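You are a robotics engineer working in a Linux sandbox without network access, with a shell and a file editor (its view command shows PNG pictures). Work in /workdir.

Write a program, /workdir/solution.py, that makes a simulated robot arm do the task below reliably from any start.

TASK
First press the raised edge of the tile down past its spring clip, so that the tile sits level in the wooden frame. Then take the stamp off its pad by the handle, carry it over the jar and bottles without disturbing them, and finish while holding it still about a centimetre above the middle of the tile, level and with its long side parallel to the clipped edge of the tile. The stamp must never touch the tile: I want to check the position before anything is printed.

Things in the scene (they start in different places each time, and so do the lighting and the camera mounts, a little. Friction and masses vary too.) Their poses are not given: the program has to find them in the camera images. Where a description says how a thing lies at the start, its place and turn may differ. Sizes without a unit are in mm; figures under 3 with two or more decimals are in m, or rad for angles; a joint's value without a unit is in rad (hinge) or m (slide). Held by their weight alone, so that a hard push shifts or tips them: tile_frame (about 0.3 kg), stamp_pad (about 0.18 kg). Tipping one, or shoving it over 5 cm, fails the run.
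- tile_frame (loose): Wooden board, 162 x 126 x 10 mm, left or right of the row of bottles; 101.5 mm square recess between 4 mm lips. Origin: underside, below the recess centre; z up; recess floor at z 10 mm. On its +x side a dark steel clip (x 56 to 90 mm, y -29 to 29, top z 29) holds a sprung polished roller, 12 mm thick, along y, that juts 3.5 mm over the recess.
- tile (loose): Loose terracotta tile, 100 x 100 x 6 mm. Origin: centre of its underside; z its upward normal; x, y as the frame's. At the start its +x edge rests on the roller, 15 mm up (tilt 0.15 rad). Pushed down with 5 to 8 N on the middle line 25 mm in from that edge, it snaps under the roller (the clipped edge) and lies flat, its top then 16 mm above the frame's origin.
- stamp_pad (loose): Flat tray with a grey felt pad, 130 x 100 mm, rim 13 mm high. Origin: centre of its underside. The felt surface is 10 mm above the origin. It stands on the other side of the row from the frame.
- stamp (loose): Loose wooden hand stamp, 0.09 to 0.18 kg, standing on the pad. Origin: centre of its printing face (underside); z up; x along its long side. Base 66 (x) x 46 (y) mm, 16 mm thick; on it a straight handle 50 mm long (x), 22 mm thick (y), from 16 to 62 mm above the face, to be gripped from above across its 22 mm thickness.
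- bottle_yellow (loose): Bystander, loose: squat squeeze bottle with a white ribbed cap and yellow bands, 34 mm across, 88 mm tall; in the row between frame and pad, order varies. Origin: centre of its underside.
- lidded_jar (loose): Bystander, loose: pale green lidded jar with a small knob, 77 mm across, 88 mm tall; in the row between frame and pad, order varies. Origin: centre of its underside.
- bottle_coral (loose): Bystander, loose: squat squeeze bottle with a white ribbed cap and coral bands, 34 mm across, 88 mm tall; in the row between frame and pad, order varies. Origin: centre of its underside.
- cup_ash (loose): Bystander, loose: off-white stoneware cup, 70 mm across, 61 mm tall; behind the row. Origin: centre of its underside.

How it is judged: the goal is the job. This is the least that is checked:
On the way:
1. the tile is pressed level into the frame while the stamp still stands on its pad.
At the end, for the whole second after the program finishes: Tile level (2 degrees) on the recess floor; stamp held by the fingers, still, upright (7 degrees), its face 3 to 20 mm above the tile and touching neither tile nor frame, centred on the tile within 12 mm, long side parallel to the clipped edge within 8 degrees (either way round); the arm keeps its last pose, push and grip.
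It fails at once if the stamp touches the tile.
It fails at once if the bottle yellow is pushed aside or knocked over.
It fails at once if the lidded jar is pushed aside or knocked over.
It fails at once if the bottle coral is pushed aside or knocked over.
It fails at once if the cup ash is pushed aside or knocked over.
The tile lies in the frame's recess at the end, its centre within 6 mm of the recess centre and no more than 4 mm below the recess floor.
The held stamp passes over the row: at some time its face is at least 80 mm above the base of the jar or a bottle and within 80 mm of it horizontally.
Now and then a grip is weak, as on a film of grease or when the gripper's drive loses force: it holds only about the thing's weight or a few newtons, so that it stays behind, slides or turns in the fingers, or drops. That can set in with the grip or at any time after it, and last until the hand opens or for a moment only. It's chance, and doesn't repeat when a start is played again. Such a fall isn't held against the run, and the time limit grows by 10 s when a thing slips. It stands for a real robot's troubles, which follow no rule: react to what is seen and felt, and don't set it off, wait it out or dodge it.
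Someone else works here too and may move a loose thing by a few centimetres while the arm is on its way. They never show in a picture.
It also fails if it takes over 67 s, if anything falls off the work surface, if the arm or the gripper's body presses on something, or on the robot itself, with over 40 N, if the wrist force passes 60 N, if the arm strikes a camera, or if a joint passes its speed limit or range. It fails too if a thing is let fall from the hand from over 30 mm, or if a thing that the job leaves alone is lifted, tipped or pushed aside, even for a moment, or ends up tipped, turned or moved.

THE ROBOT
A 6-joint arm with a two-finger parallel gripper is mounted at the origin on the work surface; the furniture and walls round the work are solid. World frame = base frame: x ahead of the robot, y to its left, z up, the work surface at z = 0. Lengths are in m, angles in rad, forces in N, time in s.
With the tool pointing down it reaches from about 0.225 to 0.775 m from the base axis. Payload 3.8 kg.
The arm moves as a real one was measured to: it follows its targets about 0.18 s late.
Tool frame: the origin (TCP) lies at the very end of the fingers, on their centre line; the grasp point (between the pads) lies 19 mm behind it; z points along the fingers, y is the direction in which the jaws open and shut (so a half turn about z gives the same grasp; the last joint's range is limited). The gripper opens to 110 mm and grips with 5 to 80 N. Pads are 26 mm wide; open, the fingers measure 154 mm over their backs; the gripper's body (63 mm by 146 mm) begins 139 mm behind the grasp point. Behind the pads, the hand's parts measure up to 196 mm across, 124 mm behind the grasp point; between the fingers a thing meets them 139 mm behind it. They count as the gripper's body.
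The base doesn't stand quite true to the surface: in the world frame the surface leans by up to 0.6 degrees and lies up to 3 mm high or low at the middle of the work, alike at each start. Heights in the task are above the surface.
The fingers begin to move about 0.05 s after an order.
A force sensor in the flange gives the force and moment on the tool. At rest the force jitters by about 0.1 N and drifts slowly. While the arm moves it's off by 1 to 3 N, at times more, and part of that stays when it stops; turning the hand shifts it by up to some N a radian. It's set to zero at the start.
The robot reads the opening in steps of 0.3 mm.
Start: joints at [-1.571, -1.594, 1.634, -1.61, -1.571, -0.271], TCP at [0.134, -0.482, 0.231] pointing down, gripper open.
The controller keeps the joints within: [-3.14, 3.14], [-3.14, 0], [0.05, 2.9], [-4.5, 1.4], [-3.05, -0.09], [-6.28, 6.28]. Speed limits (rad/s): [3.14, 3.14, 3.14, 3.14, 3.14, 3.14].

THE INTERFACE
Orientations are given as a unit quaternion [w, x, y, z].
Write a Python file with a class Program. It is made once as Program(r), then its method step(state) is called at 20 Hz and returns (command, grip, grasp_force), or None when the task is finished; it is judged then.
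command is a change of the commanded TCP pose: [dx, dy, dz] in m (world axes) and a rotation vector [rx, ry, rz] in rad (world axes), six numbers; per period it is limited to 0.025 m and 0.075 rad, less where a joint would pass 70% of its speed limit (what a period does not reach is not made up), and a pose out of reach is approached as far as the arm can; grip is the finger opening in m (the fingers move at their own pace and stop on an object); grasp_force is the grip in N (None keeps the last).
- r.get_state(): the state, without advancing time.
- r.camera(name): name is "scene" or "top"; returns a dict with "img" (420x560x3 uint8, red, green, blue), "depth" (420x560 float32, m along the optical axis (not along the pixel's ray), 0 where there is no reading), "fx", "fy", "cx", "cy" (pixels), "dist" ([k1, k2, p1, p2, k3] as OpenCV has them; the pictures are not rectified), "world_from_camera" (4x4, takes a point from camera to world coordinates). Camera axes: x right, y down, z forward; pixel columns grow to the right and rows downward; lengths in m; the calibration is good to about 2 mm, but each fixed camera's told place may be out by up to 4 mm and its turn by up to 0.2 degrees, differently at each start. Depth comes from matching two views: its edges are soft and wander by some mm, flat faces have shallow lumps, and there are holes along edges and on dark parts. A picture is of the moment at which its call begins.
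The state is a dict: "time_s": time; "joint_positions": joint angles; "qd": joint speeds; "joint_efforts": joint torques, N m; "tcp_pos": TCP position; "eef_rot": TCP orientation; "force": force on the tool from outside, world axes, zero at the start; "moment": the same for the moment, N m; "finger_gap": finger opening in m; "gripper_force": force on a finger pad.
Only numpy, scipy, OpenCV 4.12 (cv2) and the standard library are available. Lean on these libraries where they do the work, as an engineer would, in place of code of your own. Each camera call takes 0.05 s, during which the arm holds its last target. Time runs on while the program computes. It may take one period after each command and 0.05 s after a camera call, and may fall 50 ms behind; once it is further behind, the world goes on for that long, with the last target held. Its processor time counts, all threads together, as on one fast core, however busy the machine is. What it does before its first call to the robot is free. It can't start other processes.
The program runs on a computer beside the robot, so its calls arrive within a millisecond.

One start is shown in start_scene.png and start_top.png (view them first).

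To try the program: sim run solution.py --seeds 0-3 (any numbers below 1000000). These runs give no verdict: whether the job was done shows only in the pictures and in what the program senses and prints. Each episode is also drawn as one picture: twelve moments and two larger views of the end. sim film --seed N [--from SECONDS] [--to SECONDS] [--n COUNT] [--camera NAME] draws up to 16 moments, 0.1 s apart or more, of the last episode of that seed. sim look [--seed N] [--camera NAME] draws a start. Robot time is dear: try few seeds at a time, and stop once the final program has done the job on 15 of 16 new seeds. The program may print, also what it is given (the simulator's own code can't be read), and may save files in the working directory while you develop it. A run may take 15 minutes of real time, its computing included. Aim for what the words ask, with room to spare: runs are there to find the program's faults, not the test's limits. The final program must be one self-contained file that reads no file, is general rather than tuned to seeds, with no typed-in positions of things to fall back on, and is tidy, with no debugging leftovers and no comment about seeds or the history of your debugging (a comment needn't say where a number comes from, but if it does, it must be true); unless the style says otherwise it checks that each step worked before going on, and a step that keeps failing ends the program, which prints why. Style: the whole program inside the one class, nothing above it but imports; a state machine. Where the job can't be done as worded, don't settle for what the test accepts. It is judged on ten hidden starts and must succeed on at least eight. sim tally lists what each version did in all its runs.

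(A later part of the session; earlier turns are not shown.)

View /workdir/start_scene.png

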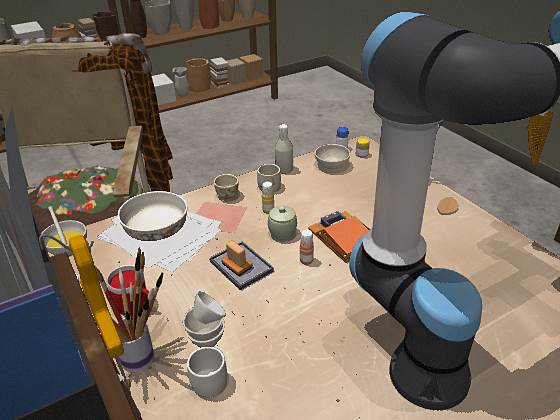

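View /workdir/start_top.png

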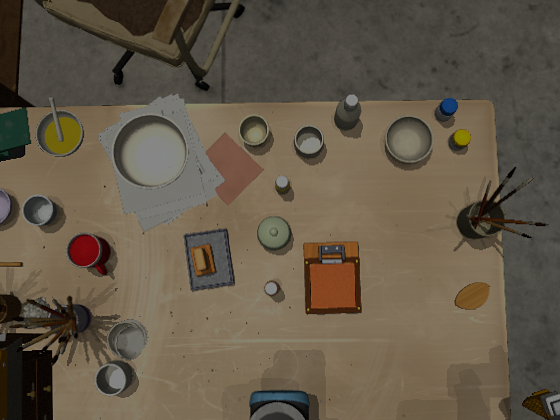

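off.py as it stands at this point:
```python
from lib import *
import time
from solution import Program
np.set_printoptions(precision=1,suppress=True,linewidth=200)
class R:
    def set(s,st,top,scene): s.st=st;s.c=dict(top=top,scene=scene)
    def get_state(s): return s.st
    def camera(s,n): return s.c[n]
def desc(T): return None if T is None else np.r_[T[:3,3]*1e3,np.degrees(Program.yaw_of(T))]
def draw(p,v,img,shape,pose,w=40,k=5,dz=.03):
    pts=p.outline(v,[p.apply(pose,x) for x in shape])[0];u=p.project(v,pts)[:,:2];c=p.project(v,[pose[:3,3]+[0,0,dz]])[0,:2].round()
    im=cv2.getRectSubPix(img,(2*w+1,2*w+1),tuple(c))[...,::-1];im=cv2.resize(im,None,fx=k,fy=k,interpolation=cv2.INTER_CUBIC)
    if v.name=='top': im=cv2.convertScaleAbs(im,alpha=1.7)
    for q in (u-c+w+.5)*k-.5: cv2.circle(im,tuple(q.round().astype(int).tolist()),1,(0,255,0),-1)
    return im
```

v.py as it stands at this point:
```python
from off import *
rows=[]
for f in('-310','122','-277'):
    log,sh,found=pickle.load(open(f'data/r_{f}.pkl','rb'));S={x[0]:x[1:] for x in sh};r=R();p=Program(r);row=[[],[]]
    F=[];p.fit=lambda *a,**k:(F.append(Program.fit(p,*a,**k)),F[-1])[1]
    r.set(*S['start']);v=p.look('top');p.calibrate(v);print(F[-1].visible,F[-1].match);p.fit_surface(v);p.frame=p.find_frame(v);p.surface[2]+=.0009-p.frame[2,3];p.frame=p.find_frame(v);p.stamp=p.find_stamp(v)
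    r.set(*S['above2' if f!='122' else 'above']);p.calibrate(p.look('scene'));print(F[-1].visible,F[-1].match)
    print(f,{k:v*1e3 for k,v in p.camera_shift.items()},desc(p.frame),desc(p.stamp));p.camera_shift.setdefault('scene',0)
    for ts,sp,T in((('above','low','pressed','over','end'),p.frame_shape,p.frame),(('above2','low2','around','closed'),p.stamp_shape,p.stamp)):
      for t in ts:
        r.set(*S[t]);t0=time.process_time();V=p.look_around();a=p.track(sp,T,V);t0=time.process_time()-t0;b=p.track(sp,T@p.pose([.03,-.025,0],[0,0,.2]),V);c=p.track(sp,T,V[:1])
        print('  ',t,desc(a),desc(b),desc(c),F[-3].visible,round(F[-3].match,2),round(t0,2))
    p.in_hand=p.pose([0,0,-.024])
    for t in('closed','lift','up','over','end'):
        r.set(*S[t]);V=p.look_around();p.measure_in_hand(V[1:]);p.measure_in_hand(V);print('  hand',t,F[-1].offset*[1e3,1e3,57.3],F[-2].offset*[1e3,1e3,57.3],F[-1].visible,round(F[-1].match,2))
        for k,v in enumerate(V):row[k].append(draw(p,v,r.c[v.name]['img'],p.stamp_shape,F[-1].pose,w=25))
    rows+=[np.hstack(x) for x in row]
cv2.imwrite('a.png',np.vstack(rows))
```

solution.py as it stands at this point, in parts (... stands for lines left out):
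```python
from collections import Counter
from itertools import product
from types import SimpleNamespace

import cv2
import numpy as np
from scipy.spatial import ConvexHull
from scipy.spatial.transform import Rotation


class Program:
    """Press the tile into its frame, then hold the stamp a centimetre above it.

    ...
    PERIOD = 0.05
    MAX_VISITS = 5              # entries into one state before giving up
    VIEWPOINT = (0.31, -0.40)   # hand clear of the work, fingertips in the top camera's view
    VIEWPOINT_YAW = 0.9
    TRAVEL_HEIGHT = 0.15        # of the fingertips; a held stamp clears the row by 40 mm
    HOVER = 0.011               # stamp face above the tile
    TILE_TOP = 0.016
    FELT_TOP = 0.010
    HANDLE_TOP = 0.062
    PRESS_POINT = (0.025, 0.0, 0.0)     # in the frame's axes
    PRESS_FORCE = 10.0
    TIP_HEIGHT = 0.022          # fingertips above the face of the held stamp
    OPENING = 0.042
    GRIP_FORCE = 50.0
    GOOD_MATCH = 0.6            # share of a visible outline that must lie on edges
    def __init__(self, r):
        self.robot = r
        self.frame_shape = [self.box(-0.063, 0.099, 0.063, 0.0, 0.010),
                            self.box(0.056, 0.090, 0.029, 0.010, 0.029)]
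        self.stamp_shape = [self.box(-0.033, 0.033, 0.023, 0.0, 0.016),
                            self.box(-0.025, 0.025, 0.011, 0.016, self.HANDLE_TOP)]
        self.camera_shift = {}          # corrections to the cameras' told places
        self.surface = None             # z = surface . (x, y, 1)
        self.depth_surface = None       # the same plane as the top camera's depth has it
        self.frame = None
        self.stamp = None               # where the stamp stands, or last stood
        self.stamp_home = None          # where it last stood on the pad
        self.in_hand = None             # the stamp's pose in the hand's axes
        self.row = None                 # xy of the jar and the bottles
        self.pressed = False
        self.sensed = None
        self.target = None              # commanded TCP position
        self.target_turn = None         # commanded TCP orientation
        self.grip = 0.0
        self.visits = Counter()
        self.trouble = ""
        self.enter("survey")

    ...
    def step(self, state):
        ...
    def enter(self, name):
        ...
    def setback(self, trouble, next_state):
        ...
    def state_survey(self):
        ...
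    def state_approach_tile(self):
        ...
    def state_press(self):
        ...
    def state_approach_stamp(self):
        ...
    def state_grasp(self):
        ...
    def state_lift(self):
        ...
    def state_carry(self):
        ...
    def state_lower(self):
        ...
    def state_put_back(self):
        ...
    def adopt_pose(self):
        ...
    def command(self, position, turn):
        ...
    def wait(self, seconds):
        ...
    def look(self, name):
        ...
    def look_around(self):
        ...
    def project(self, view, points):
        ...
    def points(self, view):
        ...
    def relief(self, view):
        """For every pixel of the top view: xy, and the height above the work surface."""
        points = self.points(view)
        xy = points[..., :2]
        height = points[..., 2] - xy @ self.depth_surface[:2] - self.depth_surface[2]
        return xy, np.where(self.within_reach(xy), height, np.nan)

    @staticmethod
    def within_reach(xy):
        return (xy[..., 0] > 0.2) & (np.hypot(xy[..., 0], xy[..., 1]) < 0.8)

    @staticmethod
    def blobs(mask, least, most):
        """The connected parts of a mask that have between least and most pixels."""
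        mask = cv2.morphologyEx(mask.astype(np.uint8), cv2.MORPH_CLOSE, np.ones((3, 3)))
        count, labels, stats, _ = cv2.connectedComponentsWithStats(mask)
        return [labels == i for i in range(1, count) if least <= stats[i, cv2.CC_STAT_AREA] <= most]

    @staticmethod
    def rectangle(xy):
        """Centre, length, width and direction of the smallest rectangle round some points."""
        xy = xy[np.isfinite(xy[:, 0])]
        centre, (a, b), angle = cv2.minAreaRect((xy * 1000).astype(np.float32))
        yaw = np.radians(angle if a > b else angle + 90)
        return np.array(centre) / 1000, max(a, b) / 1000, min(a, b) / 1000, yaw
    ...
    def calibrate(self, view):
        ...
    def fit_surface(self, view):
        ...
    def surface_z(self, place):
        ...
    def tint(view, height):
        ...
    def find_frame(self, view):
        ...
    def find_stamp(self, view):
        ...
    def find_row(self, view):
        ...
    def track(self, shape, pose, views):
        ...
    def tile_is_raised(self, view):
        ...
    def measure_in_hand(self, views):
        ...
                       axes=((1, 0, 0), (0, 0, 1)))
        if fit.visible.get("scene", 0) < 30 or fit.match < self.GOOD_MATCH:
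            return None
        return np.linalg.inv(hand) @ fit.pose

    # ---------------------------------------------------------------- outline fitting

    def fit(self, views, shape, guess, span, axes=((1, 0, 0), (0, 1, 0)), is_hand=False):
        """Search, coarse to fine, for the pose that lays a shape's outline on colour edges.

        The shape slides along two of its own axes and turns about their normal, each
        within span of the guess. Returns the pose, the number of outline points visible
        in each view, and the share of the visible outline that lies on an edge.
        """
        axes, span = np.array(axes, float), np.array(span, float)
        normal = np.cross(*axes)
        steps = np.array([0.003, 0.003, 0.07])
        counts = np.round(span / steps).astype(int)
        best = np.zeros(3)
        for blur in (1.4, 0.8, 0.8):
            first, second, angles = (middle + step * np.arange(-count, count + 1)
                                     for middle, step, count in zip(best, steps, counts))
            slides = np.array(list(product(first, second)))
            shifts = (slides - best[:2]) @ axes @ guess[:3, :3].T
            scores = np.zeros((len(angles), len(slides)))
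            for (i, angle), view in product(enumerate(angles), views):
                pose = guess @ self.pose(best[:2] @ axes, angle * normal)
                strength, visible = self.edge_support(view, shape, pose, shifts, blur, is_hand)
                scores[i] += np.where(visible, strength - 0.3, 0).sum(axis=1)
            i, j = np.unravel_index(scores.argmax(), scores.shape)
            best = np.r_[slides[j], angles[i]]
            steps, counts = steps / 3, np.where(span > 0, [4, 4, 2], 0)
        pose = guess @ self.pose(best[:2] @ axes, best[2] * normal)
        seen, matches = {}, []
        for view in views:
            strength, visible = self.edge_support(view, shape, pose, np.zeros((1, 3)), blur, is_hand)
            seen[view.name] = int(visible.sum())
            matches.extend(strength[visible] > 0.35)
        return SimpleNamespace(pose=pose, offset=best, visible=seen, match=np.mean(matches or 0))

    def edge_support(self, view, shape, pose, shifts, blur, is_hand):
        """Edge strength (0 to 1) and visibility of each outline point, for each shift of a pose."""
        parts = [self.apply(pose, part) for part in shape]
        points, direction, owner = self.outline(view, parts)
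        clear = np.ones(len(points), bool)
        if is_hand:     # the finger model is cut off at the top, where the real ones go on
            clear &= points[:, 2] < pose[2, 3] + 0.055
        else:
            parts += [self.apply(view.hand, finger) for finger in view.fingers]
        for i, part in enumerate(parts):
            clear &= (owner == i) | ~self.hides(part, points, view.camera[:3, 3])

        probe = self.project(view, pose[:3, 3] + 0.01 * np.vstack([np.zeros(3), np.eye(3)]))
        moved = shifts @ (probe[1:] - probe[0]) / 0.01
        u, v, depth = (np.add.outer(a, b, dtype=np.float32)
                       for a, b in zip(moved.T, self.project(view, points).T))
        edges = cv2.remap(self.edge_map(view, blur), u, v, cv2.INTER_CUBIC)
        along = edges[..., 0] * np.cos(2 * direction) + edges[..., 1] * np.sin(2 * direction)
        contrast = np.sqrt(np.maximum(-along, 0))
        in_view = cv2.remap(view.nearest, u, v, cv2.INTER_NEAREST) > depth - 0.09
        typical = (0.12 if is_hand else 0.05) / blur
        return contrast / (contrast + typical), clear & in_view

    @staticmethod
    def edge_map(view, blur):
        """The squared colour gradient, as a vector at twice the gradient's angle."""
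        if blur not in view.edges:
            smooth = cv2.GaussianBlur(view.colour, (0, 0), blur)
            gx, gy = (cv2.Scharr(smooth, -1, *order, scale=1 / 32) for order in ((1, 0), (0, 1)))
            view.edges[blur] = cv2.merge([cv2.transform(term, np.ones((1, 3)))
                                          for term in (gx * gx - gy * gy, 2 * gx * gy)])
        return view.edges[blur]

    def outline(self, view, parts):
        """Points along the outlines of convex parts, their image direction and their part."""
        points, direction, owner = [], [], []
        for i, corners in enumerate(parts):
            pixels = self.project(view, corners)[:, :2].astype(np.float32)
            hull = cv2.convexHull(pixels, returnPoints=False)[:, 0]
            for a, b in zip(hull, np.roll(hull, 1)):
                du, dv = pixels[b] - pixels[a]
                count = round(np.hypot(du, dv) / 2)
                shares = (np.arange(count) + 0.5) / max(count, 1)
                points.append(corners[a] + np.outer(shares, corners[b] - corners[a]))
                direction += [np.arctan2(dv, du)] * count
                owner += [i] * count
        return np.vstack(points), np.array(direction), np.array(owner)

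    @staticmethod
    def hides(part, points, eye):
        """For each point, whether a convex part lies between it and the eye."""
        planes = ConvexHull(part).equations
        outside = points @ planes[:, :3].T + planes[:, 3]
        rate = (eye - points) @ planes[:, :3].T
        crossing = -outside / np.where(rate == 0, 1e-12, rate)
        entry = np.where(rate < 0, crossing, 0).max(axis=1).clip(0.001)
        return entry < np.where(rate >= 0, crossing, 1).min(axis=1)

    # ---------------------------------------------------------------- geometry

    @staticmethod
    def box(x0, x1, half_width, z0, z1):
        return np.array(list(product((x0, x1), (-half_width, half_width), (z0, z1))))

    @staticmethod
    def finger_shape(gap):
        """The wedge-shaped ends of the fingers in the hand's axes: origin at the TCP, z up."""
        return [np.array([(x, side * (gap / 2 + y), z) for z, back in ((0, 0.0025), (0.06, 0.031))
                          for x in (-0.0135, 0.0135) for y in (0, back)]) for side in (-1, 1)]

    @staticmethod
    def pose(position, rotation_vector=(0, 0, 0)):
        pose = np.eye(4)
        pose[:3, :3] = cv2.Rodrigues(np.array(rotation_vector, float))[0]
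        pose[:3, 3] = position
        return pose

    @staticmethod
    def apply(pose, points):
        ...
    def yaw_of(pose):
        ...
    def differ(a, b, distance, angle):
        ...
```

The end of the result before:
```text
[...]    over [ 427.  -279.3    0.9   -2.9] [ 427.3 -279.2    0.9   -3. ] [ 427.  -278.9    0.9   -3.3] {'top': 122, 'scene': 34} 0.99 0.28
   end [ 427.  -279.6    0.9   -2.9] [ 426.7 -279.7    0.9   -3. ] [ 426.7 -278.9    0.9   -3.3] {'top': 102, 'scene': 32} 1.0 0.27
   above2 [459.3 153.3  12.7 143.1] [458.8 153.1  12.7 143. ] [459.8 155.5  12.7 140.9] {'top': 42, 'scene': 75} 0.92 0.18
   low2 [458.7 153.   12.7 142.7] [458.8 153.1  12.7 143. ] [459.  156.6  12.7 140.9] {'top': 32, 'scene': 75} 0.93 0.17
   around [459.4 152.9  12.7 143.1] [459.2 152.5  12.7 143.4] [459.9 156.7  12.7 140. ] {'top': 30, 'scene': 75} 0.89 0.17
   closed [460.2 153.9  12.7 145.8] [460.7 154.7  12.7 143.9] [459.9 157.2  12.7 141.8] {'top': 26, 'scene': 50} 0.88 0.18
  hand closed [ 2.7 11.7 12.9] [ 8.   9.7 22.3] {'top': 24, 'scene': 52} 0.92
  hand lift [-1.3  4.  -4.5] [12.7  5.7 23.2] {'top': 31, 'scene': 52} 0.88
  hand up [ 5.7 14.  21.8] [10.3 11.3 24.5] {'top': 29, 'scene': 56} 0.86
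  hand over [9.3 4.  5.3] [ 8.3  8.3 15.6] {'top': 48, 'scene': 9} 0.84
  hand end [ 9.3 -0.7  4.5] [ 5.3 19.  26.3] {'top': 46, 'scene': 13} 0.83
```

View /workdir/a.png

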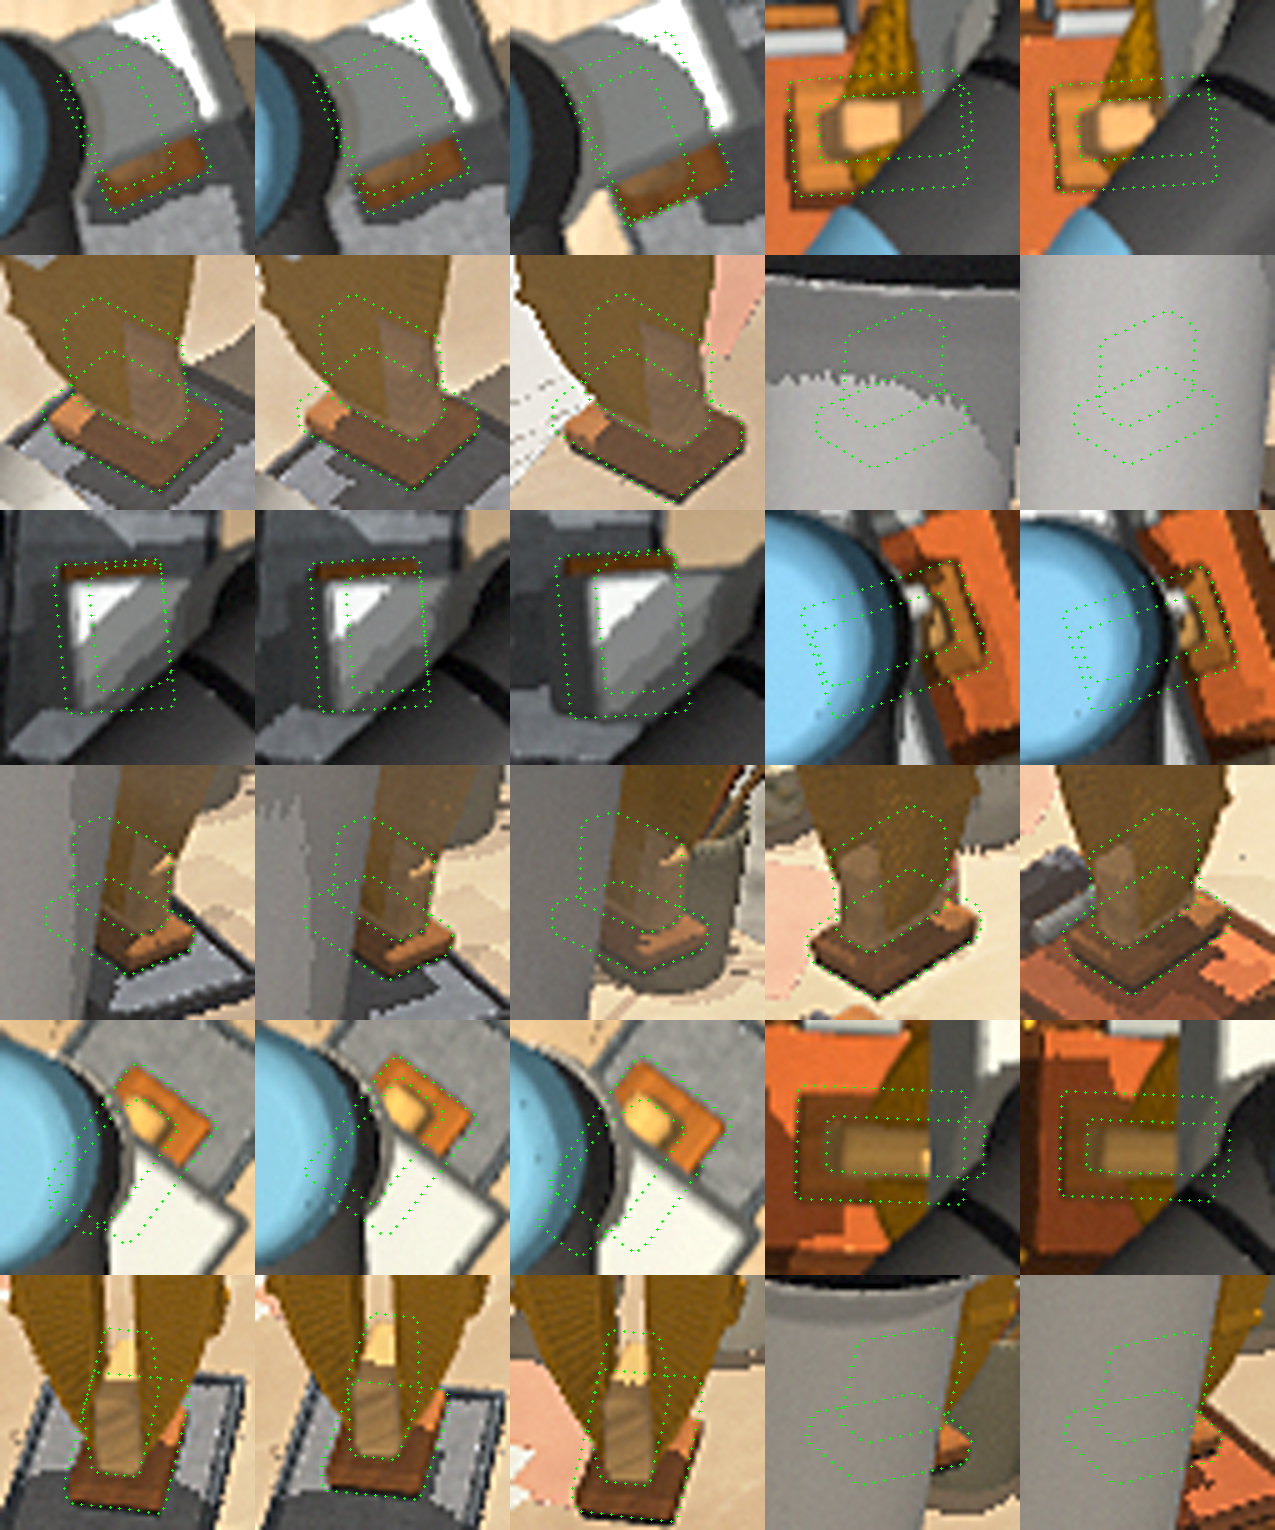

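```bash
cd /workdir; cat > ed.py <<'E'
s=open('solution.py').read()
def rep(a,b):
    global s
    assert s.count(a)==1,a
    s=s.replace(a,b)
def between(a,b,new):
    global s
    i=s.index(a);j=s.index(b,i);s=s[:i]+new+s[j:]
def save(): open('solution.py','w').write(s)
E
python3 - <<'E'
from ed import *
rep("from scipy.spatial import ConvexHull","from scipy.optimize import least_squares\nfrom scipy.spatial import ConvexHull")
between("    def fit(self","    @staticmethod\n    def hides",'''    def fit(self, views, shape, guess, span, axes=((1, 0, 0), (0, 1, 0)), is_hand=False):
        """Find the pose that lays a shape's outline on the colour edges of the views.

        The shape slides along two of its own axes and turns about their normal: first on
        a grid within span of the guess, then by least squares. The result has the pose,
        the standard error of the three values, the number of outline points visible in
        each view, and the share of them that lies on an edge.
        """
        axes = np.array(axes, float)
        turn_axis = np.cross(*axes) * (span[2] > 0)
        steps = np.array([0.003, 0.003, 0.07])

        def posed(values):
            return guess @ self.pose(values[:2] @ axes, values[2] * turn_axis)

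        first, second, angles = (step * np.arange(-count, count + 1)
                                 for step, count in zip(steps, np.round(span / steps)))
        slides = np.array(list(product(first, second)))
        scores = np.zeros((len(angles), len(slides)))
        for view in views:
            probe = self.project(view, self.apply(guess, 0.01 * np.vstack([np.zeros(3), axes])))
            shifts = slides @ (probe[1:] - probe[0]) / 0.01
            for i, angle in enumerate(angles):
                line = self.outline(view, shape, posed(np.array([0, 0, angle])), is_hand)
                strength, visible = self.support(view, line, shifts[:, None], 1.4)
                scores[i] += np.where(visible, strength - 0.3, 0).sum(axis=1)
        i, j = np.unravel_index(scores.argmax(), scores.shape)
        start = np.r_[slides[j], angles[i]]

        def misfits(values):
            """In pixels. After its three pose values, each view has a small picture shift."""
            pose = posed(values)
            return [((self.project(view, self.apply(pose, line.points))[:, :2] + shift - line.edge)
                     * line.normal[:, :2]).sum(axis=1)[line.found]
                    for view, line, shift in zip(views, lines, values[3:].reshape(-1, 2))]

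        def residuals(values):
            return np.concatenate([*misfits(values), 0.2 * (values[:3] - start) / steps,
                                   np.tile(0.5 * values[3:], 9)])

        values = np.r_[start, np.zeros(2 * len(views))]
        for _ in range(3):
            lines = [self.snap(view, self.outline(view, shape, posed(values), is_hand))
                     for view in views]
            result = least_squares(residuals, values, x_scale="jac", loss="soft_l1", f_scale=0.5,
                                   ftol=1e-3, max_nfev=8)
            values = result.x
        visible = {view.name: int(line.visible.sum()) for view, line in zip(views, lines)}
        matched = np.sum(np.abs(np.concatenate(misfits(values))) < 1.0)
        error = 0.5 * np.sqrt(np.diag(np.linalg.pinv(result.jac.T @ result.jac))[:3])
        return SimpleNamespace(pose=posed(values), offset=values[:3], error=error, visible=visible,
                               match=matched / max(sum(visible.values()), 1))

    def outline(self, view, shape, pose, is_hand):
        """Points along the outlines of a shape's convex parts, about two pixels apart."""
        points, normals, owner = [], [], []
        for i, corners in enumerate(shape):
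            pixels = self.project(view, self.apply(pose, corners))[:, :2].astype(np.float32)
            hull = cv2.convexHull(pixels, returnPoints=False)[:, 0]
            for a, b in zip(hull, np.roll(hull, 1)):
                du, dv = pixels[b] - pixels[a]
                length = np.hypot(du, dv)
                count = round(length / 2)
                for k in range(count):
                    points.append(corners[a] + (k + 0.5) / count * (corners[b] - corners[a]))
                    normals.append([dv / length, -du / length, 0])
                    owner.append(i)
        points, owner = np.array(points), np.array(owner)
        world = self.apply(pose, points)
        solids = [self.apply(pose, part) for part in shape]
        clear = np.ones(len(points), bool)
        if is_hand:     # the finger model ends at the top, where the real fingers go on
            clear &= points[:, 2] < 0.055
        else:
            solids += [self.apply(view.hand, finger) for finger in view.fingers]
        for i, solid in enumerate(solids):
            clear &= (owner == i) | ~self.hides(solid, world, view.camera[:3, 3])
        return SimpleNamespace(points=points, pixels=self.project(view, world), clear=clear,
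                               normal=np.array(normals), faint=0.12 if is_hand else 0.05)

    def support(self, view, line, shifts, blur):
        """Edge strength (0 to 1) and visibility of each outline point, for each picture shift."""
        if blur not in view.edges:
            smooth = cv2.GaussianBlur(view.colour, (0, 0), blur)
            gx, gy = (cv2.Scharr(smooth, -1, *order, scale=1 / 32) for order in ((1, 0), (0, 1)))
            view.edges[blur] = [cv2.transform(term, np.ones((1, 3)))
                                for term in (gx * gx - gy * gy, 2 * gx * gy)]
        u, v, depth = cv2.split((line.pixels + shifts).astype(np.float32))
        straight, diagonal = (cv2.remap(term, u, v, cv2.INTER_CUBIC) for term in view.edges[blur])
        nu, nv = line.normal[:, :2].T
        # The squared gradient across the outline, less that along it.
        contrast = np.sqrt(np.maximum(straight * (nu * nu - nv * nv) + diagonal * (2 * nu * nv), 0))
        in_sight = cv2.remap(view.nearest, u, v, cv2.INTER_NEAREST) > depth - 0.09
        return contrast / (contrast + line.faint / blur), line.clear & in_sight

    def snap(self, view, line):
        """Add to each outline point the strongest edge within two pixels across it."""
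        reach = np.linspace(-2, 2, 21)
        strength, visible = self.support(view, line, reach[:, None, None] * line.normal, 0.7)
        peak = strength.argmax(axis=0)
        line.edge = (line.pixels + reach[peak, None] * line.normal)[:, :2]
        line.visible = visible[5:-5].all(axis=0)
        line.found = line.visible & (strength.max(axis=0) > 0.3) & (np.abs(reach[peak]) < 2)
        return line

''')
between("    @staticmethod\n    def box","    @staticmethod\n    def finger_shape",'''    @staticmethod
    def box(x0, x1, half_width, z0, z1, bevel=0.0):
        """The corners of a box whose edges may be bevelled."""
        centre = np.array([x0 + x1, 0, z0 + z1]) / 2
        halves = np.array([x1 - x0, 2 * half_width, z1 - z0]) / 2 - bevel * (1 - np.eye(3))
        signs = np.array(list(product((-1, 1), repeat=3)))
        return np.unique(np.vstack([centre + signs * half for half in halves]), axis=0)

''')
save()
E
cp v.py v2.py; cat > v.py <<'E'
from off import *
from scipy.optimize import minimize
r=R();cases=[]
for i in range(8):
    d=load(i);r.set(d['st'],d['top'][0],d['scene'][0]);p=Program(r);v=p.look('top');p.fit_surface(v);T=p.find_stamp(v)
    for n in('top','scene'):
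        if n=='scene' and T[1,3]<0: continue
        v=p.look(n);v.img=r.c[n]['img'];cases.append([v,p.fit([v],p.stamp_shape,T,(.012,.012,.07)).pose])
for f,t in(('-310','up'),('122','over'),('-277','up')):
    log,sh,found=pickle.load(open(f'data/r_{f}.pkl','rb'));S={x[0]:x[1:] for x in sh};r.set(*S[t]);v=p.look('scene');v.img=r.c['scene']['img'];cases.append([v,p.fit([v],p.stamp_shape,v.hand@p.pose([0,0,-.024]),(.012,.012,0)).pose])
def shp(x): x=np.abs(x)/1e3;return [p.box(-x[0],x[0],x[1],x[2],.016,x[3]),p.box(-x[4],x[4],x[5],x[6],x[7],x[8])]
def cost(x):
    c=0
    for v,T in cases:
        l=p.outline(v,shp(x),T,False);l.faint=.15;s,vis=p.support(v,l,np.zeros((1,1,3)),.7);c-=s[vis].mean()
    return c
x=np.array([33,23,1,1,25,11,15,62,2.]);print(cost(x))
for it in range(3):
    x=minimize(cost,x,method='Nelder-Mead',options=dict(initial_simplex=x-np.vstack([np.zeros(9),np.eye(9)]),maxfev=300)).x;print(x,cost(x))
    for c in cases: c[1]=p.fit([c[0]],shp(x),c[1],(0,0,.01)).pose
I=[draw(p,v,v.img,shp(x),T,w=24,k=7) for v,T in cases];I+=[I[0]*0]
cv2.imwrite('a.png',np.vstack([np.hstack(I[k:k+6]) for k in(0,6,12)]))
E
OMP_NUM_THREADS=1 python3 v.py
```

View /workdir/a.png

```text
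-7.797785221982472
[33.1 22.6  0.4  2.2 24.3 11.3 15.1 61.2  1.5] -8.141596777412706
[32.6 22.5 -0.1  2.6 23.2 11.2 14.8 59.7  1.5] -8.693833777343508
[32.5 22.5 -0.2  2.7 23.2 11.2 14.9 59.5  1.5] -8.735434126570057
Traceback (most recent call last):
  File "/workdir/v.py", line 21, in <module>
    I=[draw(p,v,v.img,shp(x),T,w=24,k=7) for v,T in cases];I+=[I[0]*0]
       ~~~~^^^^^^^^^^^^^^^^^^^^^^^^^^^^^
  File "/workdir/off.py", line 11, in draw
    pts=p.outline(v,[p.apply(pose,x) for x in shape])[0];u=p.project(v,pts)[:,:2];c=p.project(v,[pose[:3,3]+[0,0,dz]])[0,:2].round()
        ~~~~~~~~~^^^^^^^^^^^^^^^^^^^^^^^^^^^^^^^^^^^^
TypeError: Program.outline() missing 2 required positional arguments: 'pose' and 'is_hand'
```

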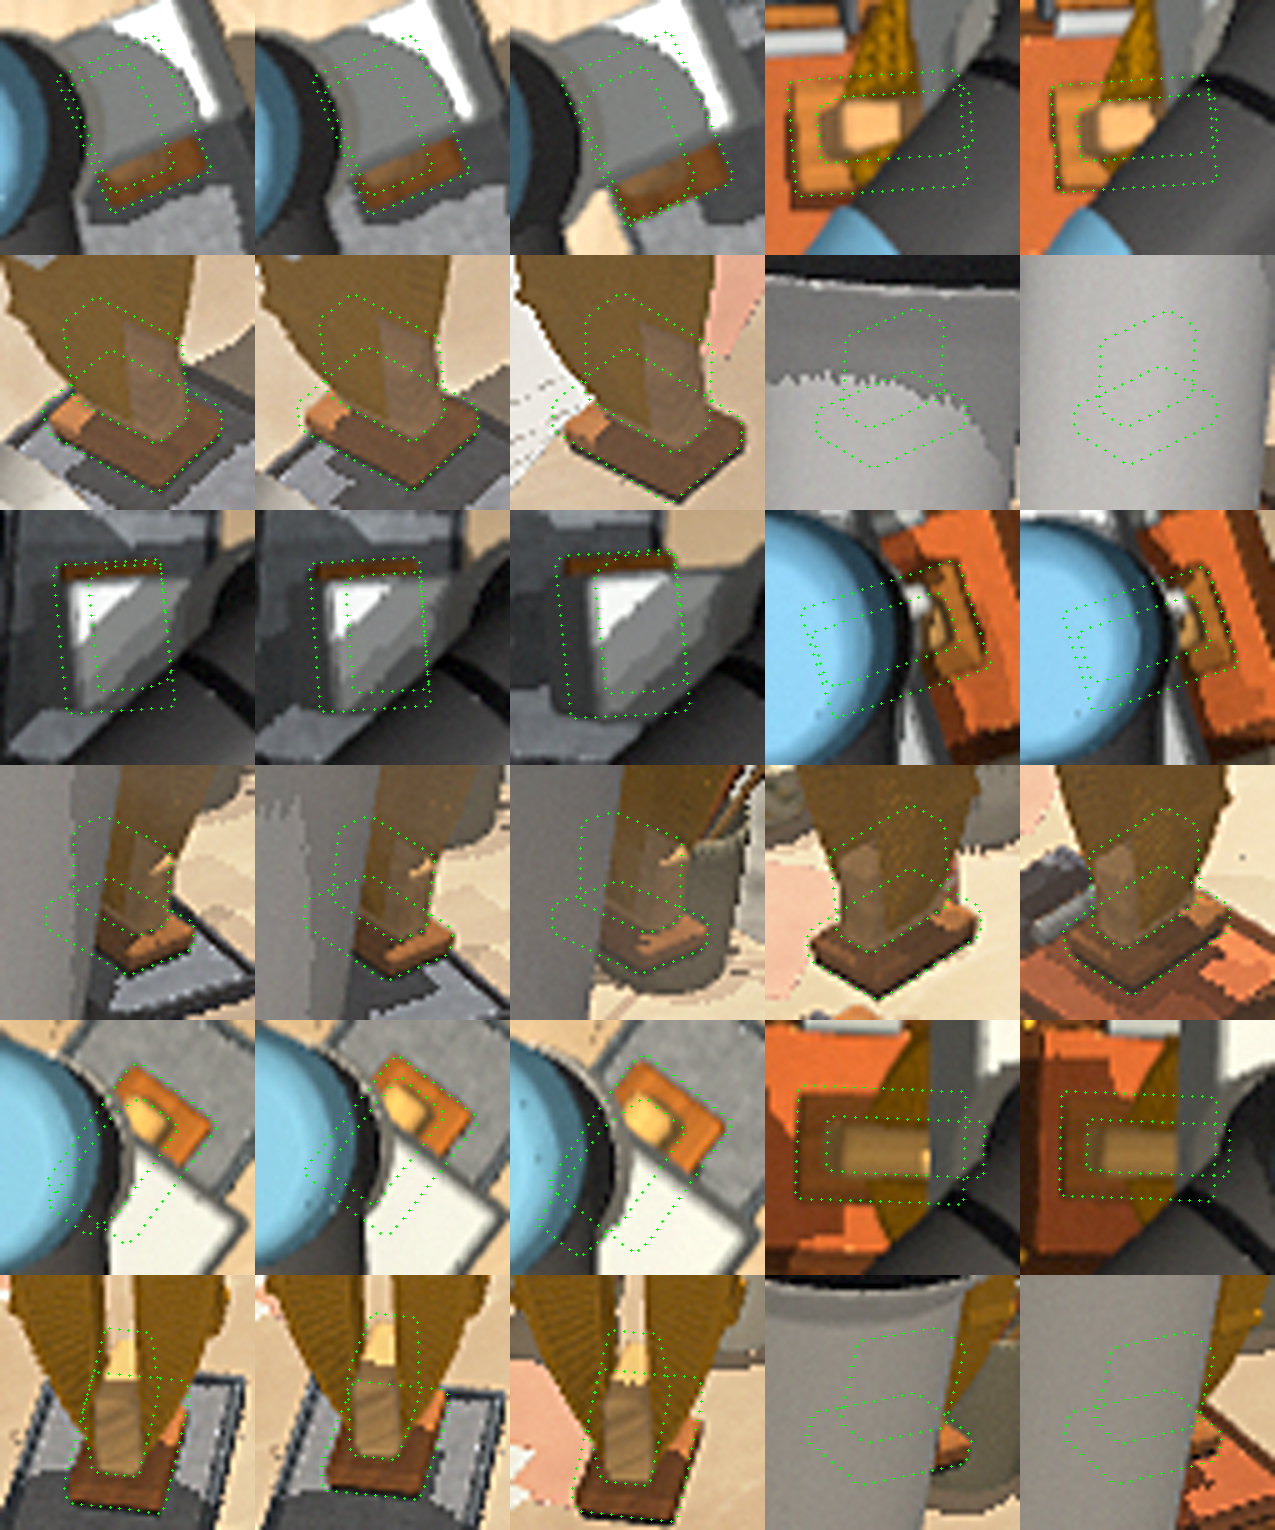

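```bash
cd /workdir; python3 - <<'E'
from ed import *
between("        self.stamp_shape =","        self.camera_shift = {}",'''        # The stamp's edges are rounded, so its outline is a little under its nominal size.
        self.stamp_shape = [self.box(-0.0325, 0.0325, 0.0225, 0.0, 0.016, bevel=0.0025),
                            self.box(-0.0235, 0.0235, 0.011, 0.0145, 0.060, bevel=0.002)]
''')
rep("np.tile(0.5 * values[3:], 9)","2 * values[3:]")
save()
E
sed -i 's/pts=p.outline(v,\[p.apply(pose,x) for x in shape\])\[0\];u=p.project(v,pts)\[:,:2\]/l=p.snap(v,p.outline(v,shape,pose,shape is v.fingers));u=l.pixels[l.visible,:2]/' off.py
sed -i "s/F\[-2\].offset\*\[1e3,1e3,57.3\],/F[-2].offset*[1e3,1e3,57.3],'err',F[-1].error*[1e3,1e3,57.3],/" v2.py
OMP_NUM_THREADS=1 python3 v2.py
```

View /workdir/a.png

```text
{'top': 13} 1.0
{'scene': 55} 1.0
-310 {'scene': array([1.9, 2.3, 1.4])} [ 563.8 -311.5    0.9    3.8] [409.5 235.   12.2  23.5]
   above [ 562.3 -312.4    0.9    3.5] [ 562.3 -312.3    0.9    3.5] [ 563.5 -312.2    0.9    3.6] {'top': 106, 'scene': 22} 0.76 0.32
   low [ 561.2 -312.5    0.9    3.6] [ 561.1 -312.4    0.9    3.6] [ 563.4 -312.4    0.9    3.8] {'top': 80, 'scene': 20} 0.75 0.34
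   pressed [ 562.7 -312.9    0.9    3.7] [ 563.  -312.9    0.9    3.7] [ 563.9 -312.8    0.9    3.8] {'top': 67, 'scene': 20} 0.77 0.35
   over [ 563.1 -312.6    0.9    3.6] [ 563.2 -312.6    0.9    3.6] [ 564.  -312.5    0.9    3.6] {'top': 107, 'scene': 23} 0.75 0.33
   end [ 562.7 -312.8    0.9    3.6] [ 563.3 -312.8    0.9    3.7] [ 563.9 -312.6    0.9    3.7] {'top': 83, 'scene': 18} 0.74 0.34
   above2 [408.2 234.4  12.2  23.6] [408.3 234.4  12.2  23.4] [409.1 235.4  12.2  24.9] {'top': 34, 'scene': 71} 0.94 0.25
   low2 [408.2 234.3  12.2  23.4] [403.3 231.9  12.2  23.7] [409.2 235.2  12.2  24.5] {'top': 29, 'scene': 67} 0.96 0.23
   around [403.4 232.   12.2  23.8] [403.2 231.8  12.2  23.6] [409.4 234.9  12.2  24.1] {'top': 29, 'scene': 57} 0.76 0.24
   closed [403.8 230.7  12.2  23.4] [408.7 233.2  12.2  22.9] [409.8 233.6  12.2  23.3] {'top': 31, 'scene': 55} 0.77 0.22
  hand closed [0.8 2.5 9.1] [-2.9  0.9  0.7] err [0.7 1.  1.3] {'top': 30, 'scene': 56} 0.77
  hand lift [0.8 2.1 8.5] [-2.9  1.1  0.7] err [0.7 1.  1.4] {'top': 27, 'scene': 55} 0.79
  hand up [ 1.5  3.7 10.3] [-3.   2.5  1.1] err [0.6 0.8 0.9] {'top': 34, 'scene': 57} 0.79
  hand over [ 1.6 21.4  0.2] [-18.  -30.  -24.1] err [1.6 6.3 2.8] {'top': 38, 'scene': 0} 0.89
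  hand end [ 2.9 27.5 -0.3] [-18.  -30.  -24.1] err [1.4 5.5 3.1] {'top': 37, 'scene': 0} 0.89
{'top': 13} 1.0
{'scene': 36} 0.75
122 {} [455.1 122.6   0.9  17.3] [ 433.  -308.5    9.6 -177.7]
   above [454.3 122.8   0.9  17.3] [454.3 122.8   0.9  17.3] [454.9 123.5   0.9  17. ] {'top': 77, 'scene': 128} 0.9 0.37
   low [453.9 123.    0.9  17.2] [453.9 123.    0.9  17.2] [454.8 123.5   0.9  17.1] {'top': 70, 'scene': 110} 0.89 0.36
   pressed [454.6 122.9   0.9  17.2] [454.7 122.9   0.9  17.2] [455.  123.3   0.9  17.1] {'top': 62, 'scene': 103} 0.93 0.36
   over [455.1 122.7   0.9  17.3] [455.  122.7   0.9  17.3] [455.3 123.4   0.9  17.1] {'top': 84, 'scene': 128} 0.91 0.36
   end [455.1 123.    0.9  17.1] [455.  123.    0.9  17.1] [455.5 123.5   0.9  17. ] {'top': 77, 'scene': 105} 0.9 0.36
   above2 [ 431.8 -309.5    9.6 -177.8] [ 431.7 -309.5    9.6 -178.1] [ 432.7 -309.     9.6 -178.3] {'top': 25, 'scene': 29} 1.0 0.21
   low2 [ 431.4 -308.5    9.6 -176.9] [ 431.3 -308.4    9.6 -177.1] [ 432.6 -308.     9.6 -178.3] {'top': 15, 'scene': 29} 0.98 0.21
   around [ 431.6 -309.     9.6 -177.5] [ 431.4 -308.7    9.6 -177.4] [ 432.7 -308.6    9.6 -177.6] {'top': 10, 'scene': 30} 0.98 0.22
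   closed [ 431.7 -308.5    9.6 -176.9] [ 431.8 -308.3    9.6 -176.7] [ 432.5 -305.5    9.6 -177.6] {'top': 8, 'scene': 24} 0.91 0.21
  hand closed [-1.1 -3.1  2.4] [-3.7 -2.5  1.1] err [0.9 1.4 1.9] {'top': 8, 'scene': 27} 0.89
  hand lift [-0.9 -2.8  3. ] [-3.7 -1.9  1.9] err [0.8 1.3 1.8] {'top': 12, 'scene': 28} 0.95
  hand up [-1.  -0.9  3.7] [-2.7 -0.6  2.2] err [0.8 1.1 1.8] {'top': 5, 'scene': 28} 0.97
  hand over [-2.9 -2.8 -1.2] [-3.6 -3.2 -1.2] err [0.7 0.9 0.9] {'top': 24, 'scene': 54} 0.9
  hand end [-2.9 -3.7 -1.4] [-3.4 -4.5 -1.3] err [0.7 1.  1.1] {'top': 24, 'scene': 51} 0.91
{'top': 13} 1.0
{'scene': 50} 1.0
-277 {'scene': array([-0.7, -1.7,  0.1])} [ 425.4 -278.1    0.9   -3.4] [459.5 155.8  12.7 141.6]
   above [ 425.3 -278.9    0.9   -3.5] [ 425.3 -278.9    0.9   -3.4] [ 425.  -278.7    0.9   -3.5] {'top': 99, 'scene': 33} 0.94 0.35
   low [ 425.2 -279.     0.9   -3.3] [ 425.2 -279.     0.9   -3.3] [ 424.7 -278.8    0.9   -3.4] {'top': 70, 'scene': 33} 0.96 0.35
   pressed [ 425.5 -279.4    0.9   -3.4] [ 425.5 -279.4    0.9   -3.4] [ 425.1 -279.2    0.9   -3.6] {'top': 63, 'scene': 32} 0.97 0.38
   over [ 425.8 -279.4    0.9   -3.5] [ 425.8 -279.4    0.9   -3.5] [ 425.6 -279.1    0.9   -3.6] {'top': 116, 'scene': 34} 0.93 0.35
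   end [ 425.6 -279.4    0.9   -3.5] [ 425.6 -279.4    0.9   -3.5] [ 425.3 -279.2    0.9   -3.5] {'top': 98, 'scene': 31} 0.97 0.37
   above2 [459.6 153.1  12.7 141.7] [459.6 153.2  12.7 141.6] [459.7 155.9  12.7 141.1] {'top': 38, 'scene': 64} 0.95 0.23
   low2 [459.7 153.1  12.7 141.7] [459.7 153.1  12.7 141.6] [459.7 156.   12.7 140.9] {'top': 29, 'scene': 64} 0.94 0.22
   around [459.7 153.   12.7 140.7] [459.7 152.9  12.7 140.7] [459.7 155.9  12.7 141.4] {'top': 28, 'scene': 63} 0.88 0.22
   closed [460.3 154.7  12.7 142.2] [460.3 154.4  12.7 142.4] [460.4 157.1  12.7 141.4] {'top': 22, 'scene': 42} 0.91 0.22
  hand closed [ 1.   4.6 -0.8] [5.9 2.5 3.4] err [1.  1.3 1.3] {'top': 23, 'scene': 42} 0.91
  hand lift [ 1.4  4.1 -0.5] [8.6 1.1 5.1] err [0.9 1.4 1.8] {'top': 29, 'scene': 47} 0.91
  hand up [ 6.8  8.5 14.5] [ 6.   0.4 -3.2] err [1.8 1.5 4.3] {'top': 30, 'scene': 50} 0.71
  hand over [ 7.4 -1.2 -5.2] [ 7.4  8.4 17.5] err [0.9 1.7 2.4] {'top': 46, 'scene': 5} 0.92
  hand end [  7.  -12.9  -1.3] [ 4.6 14.6 21.4] err [1.2 2.9 2.9] {'top': 40, 'scene': 9} 0.84
```

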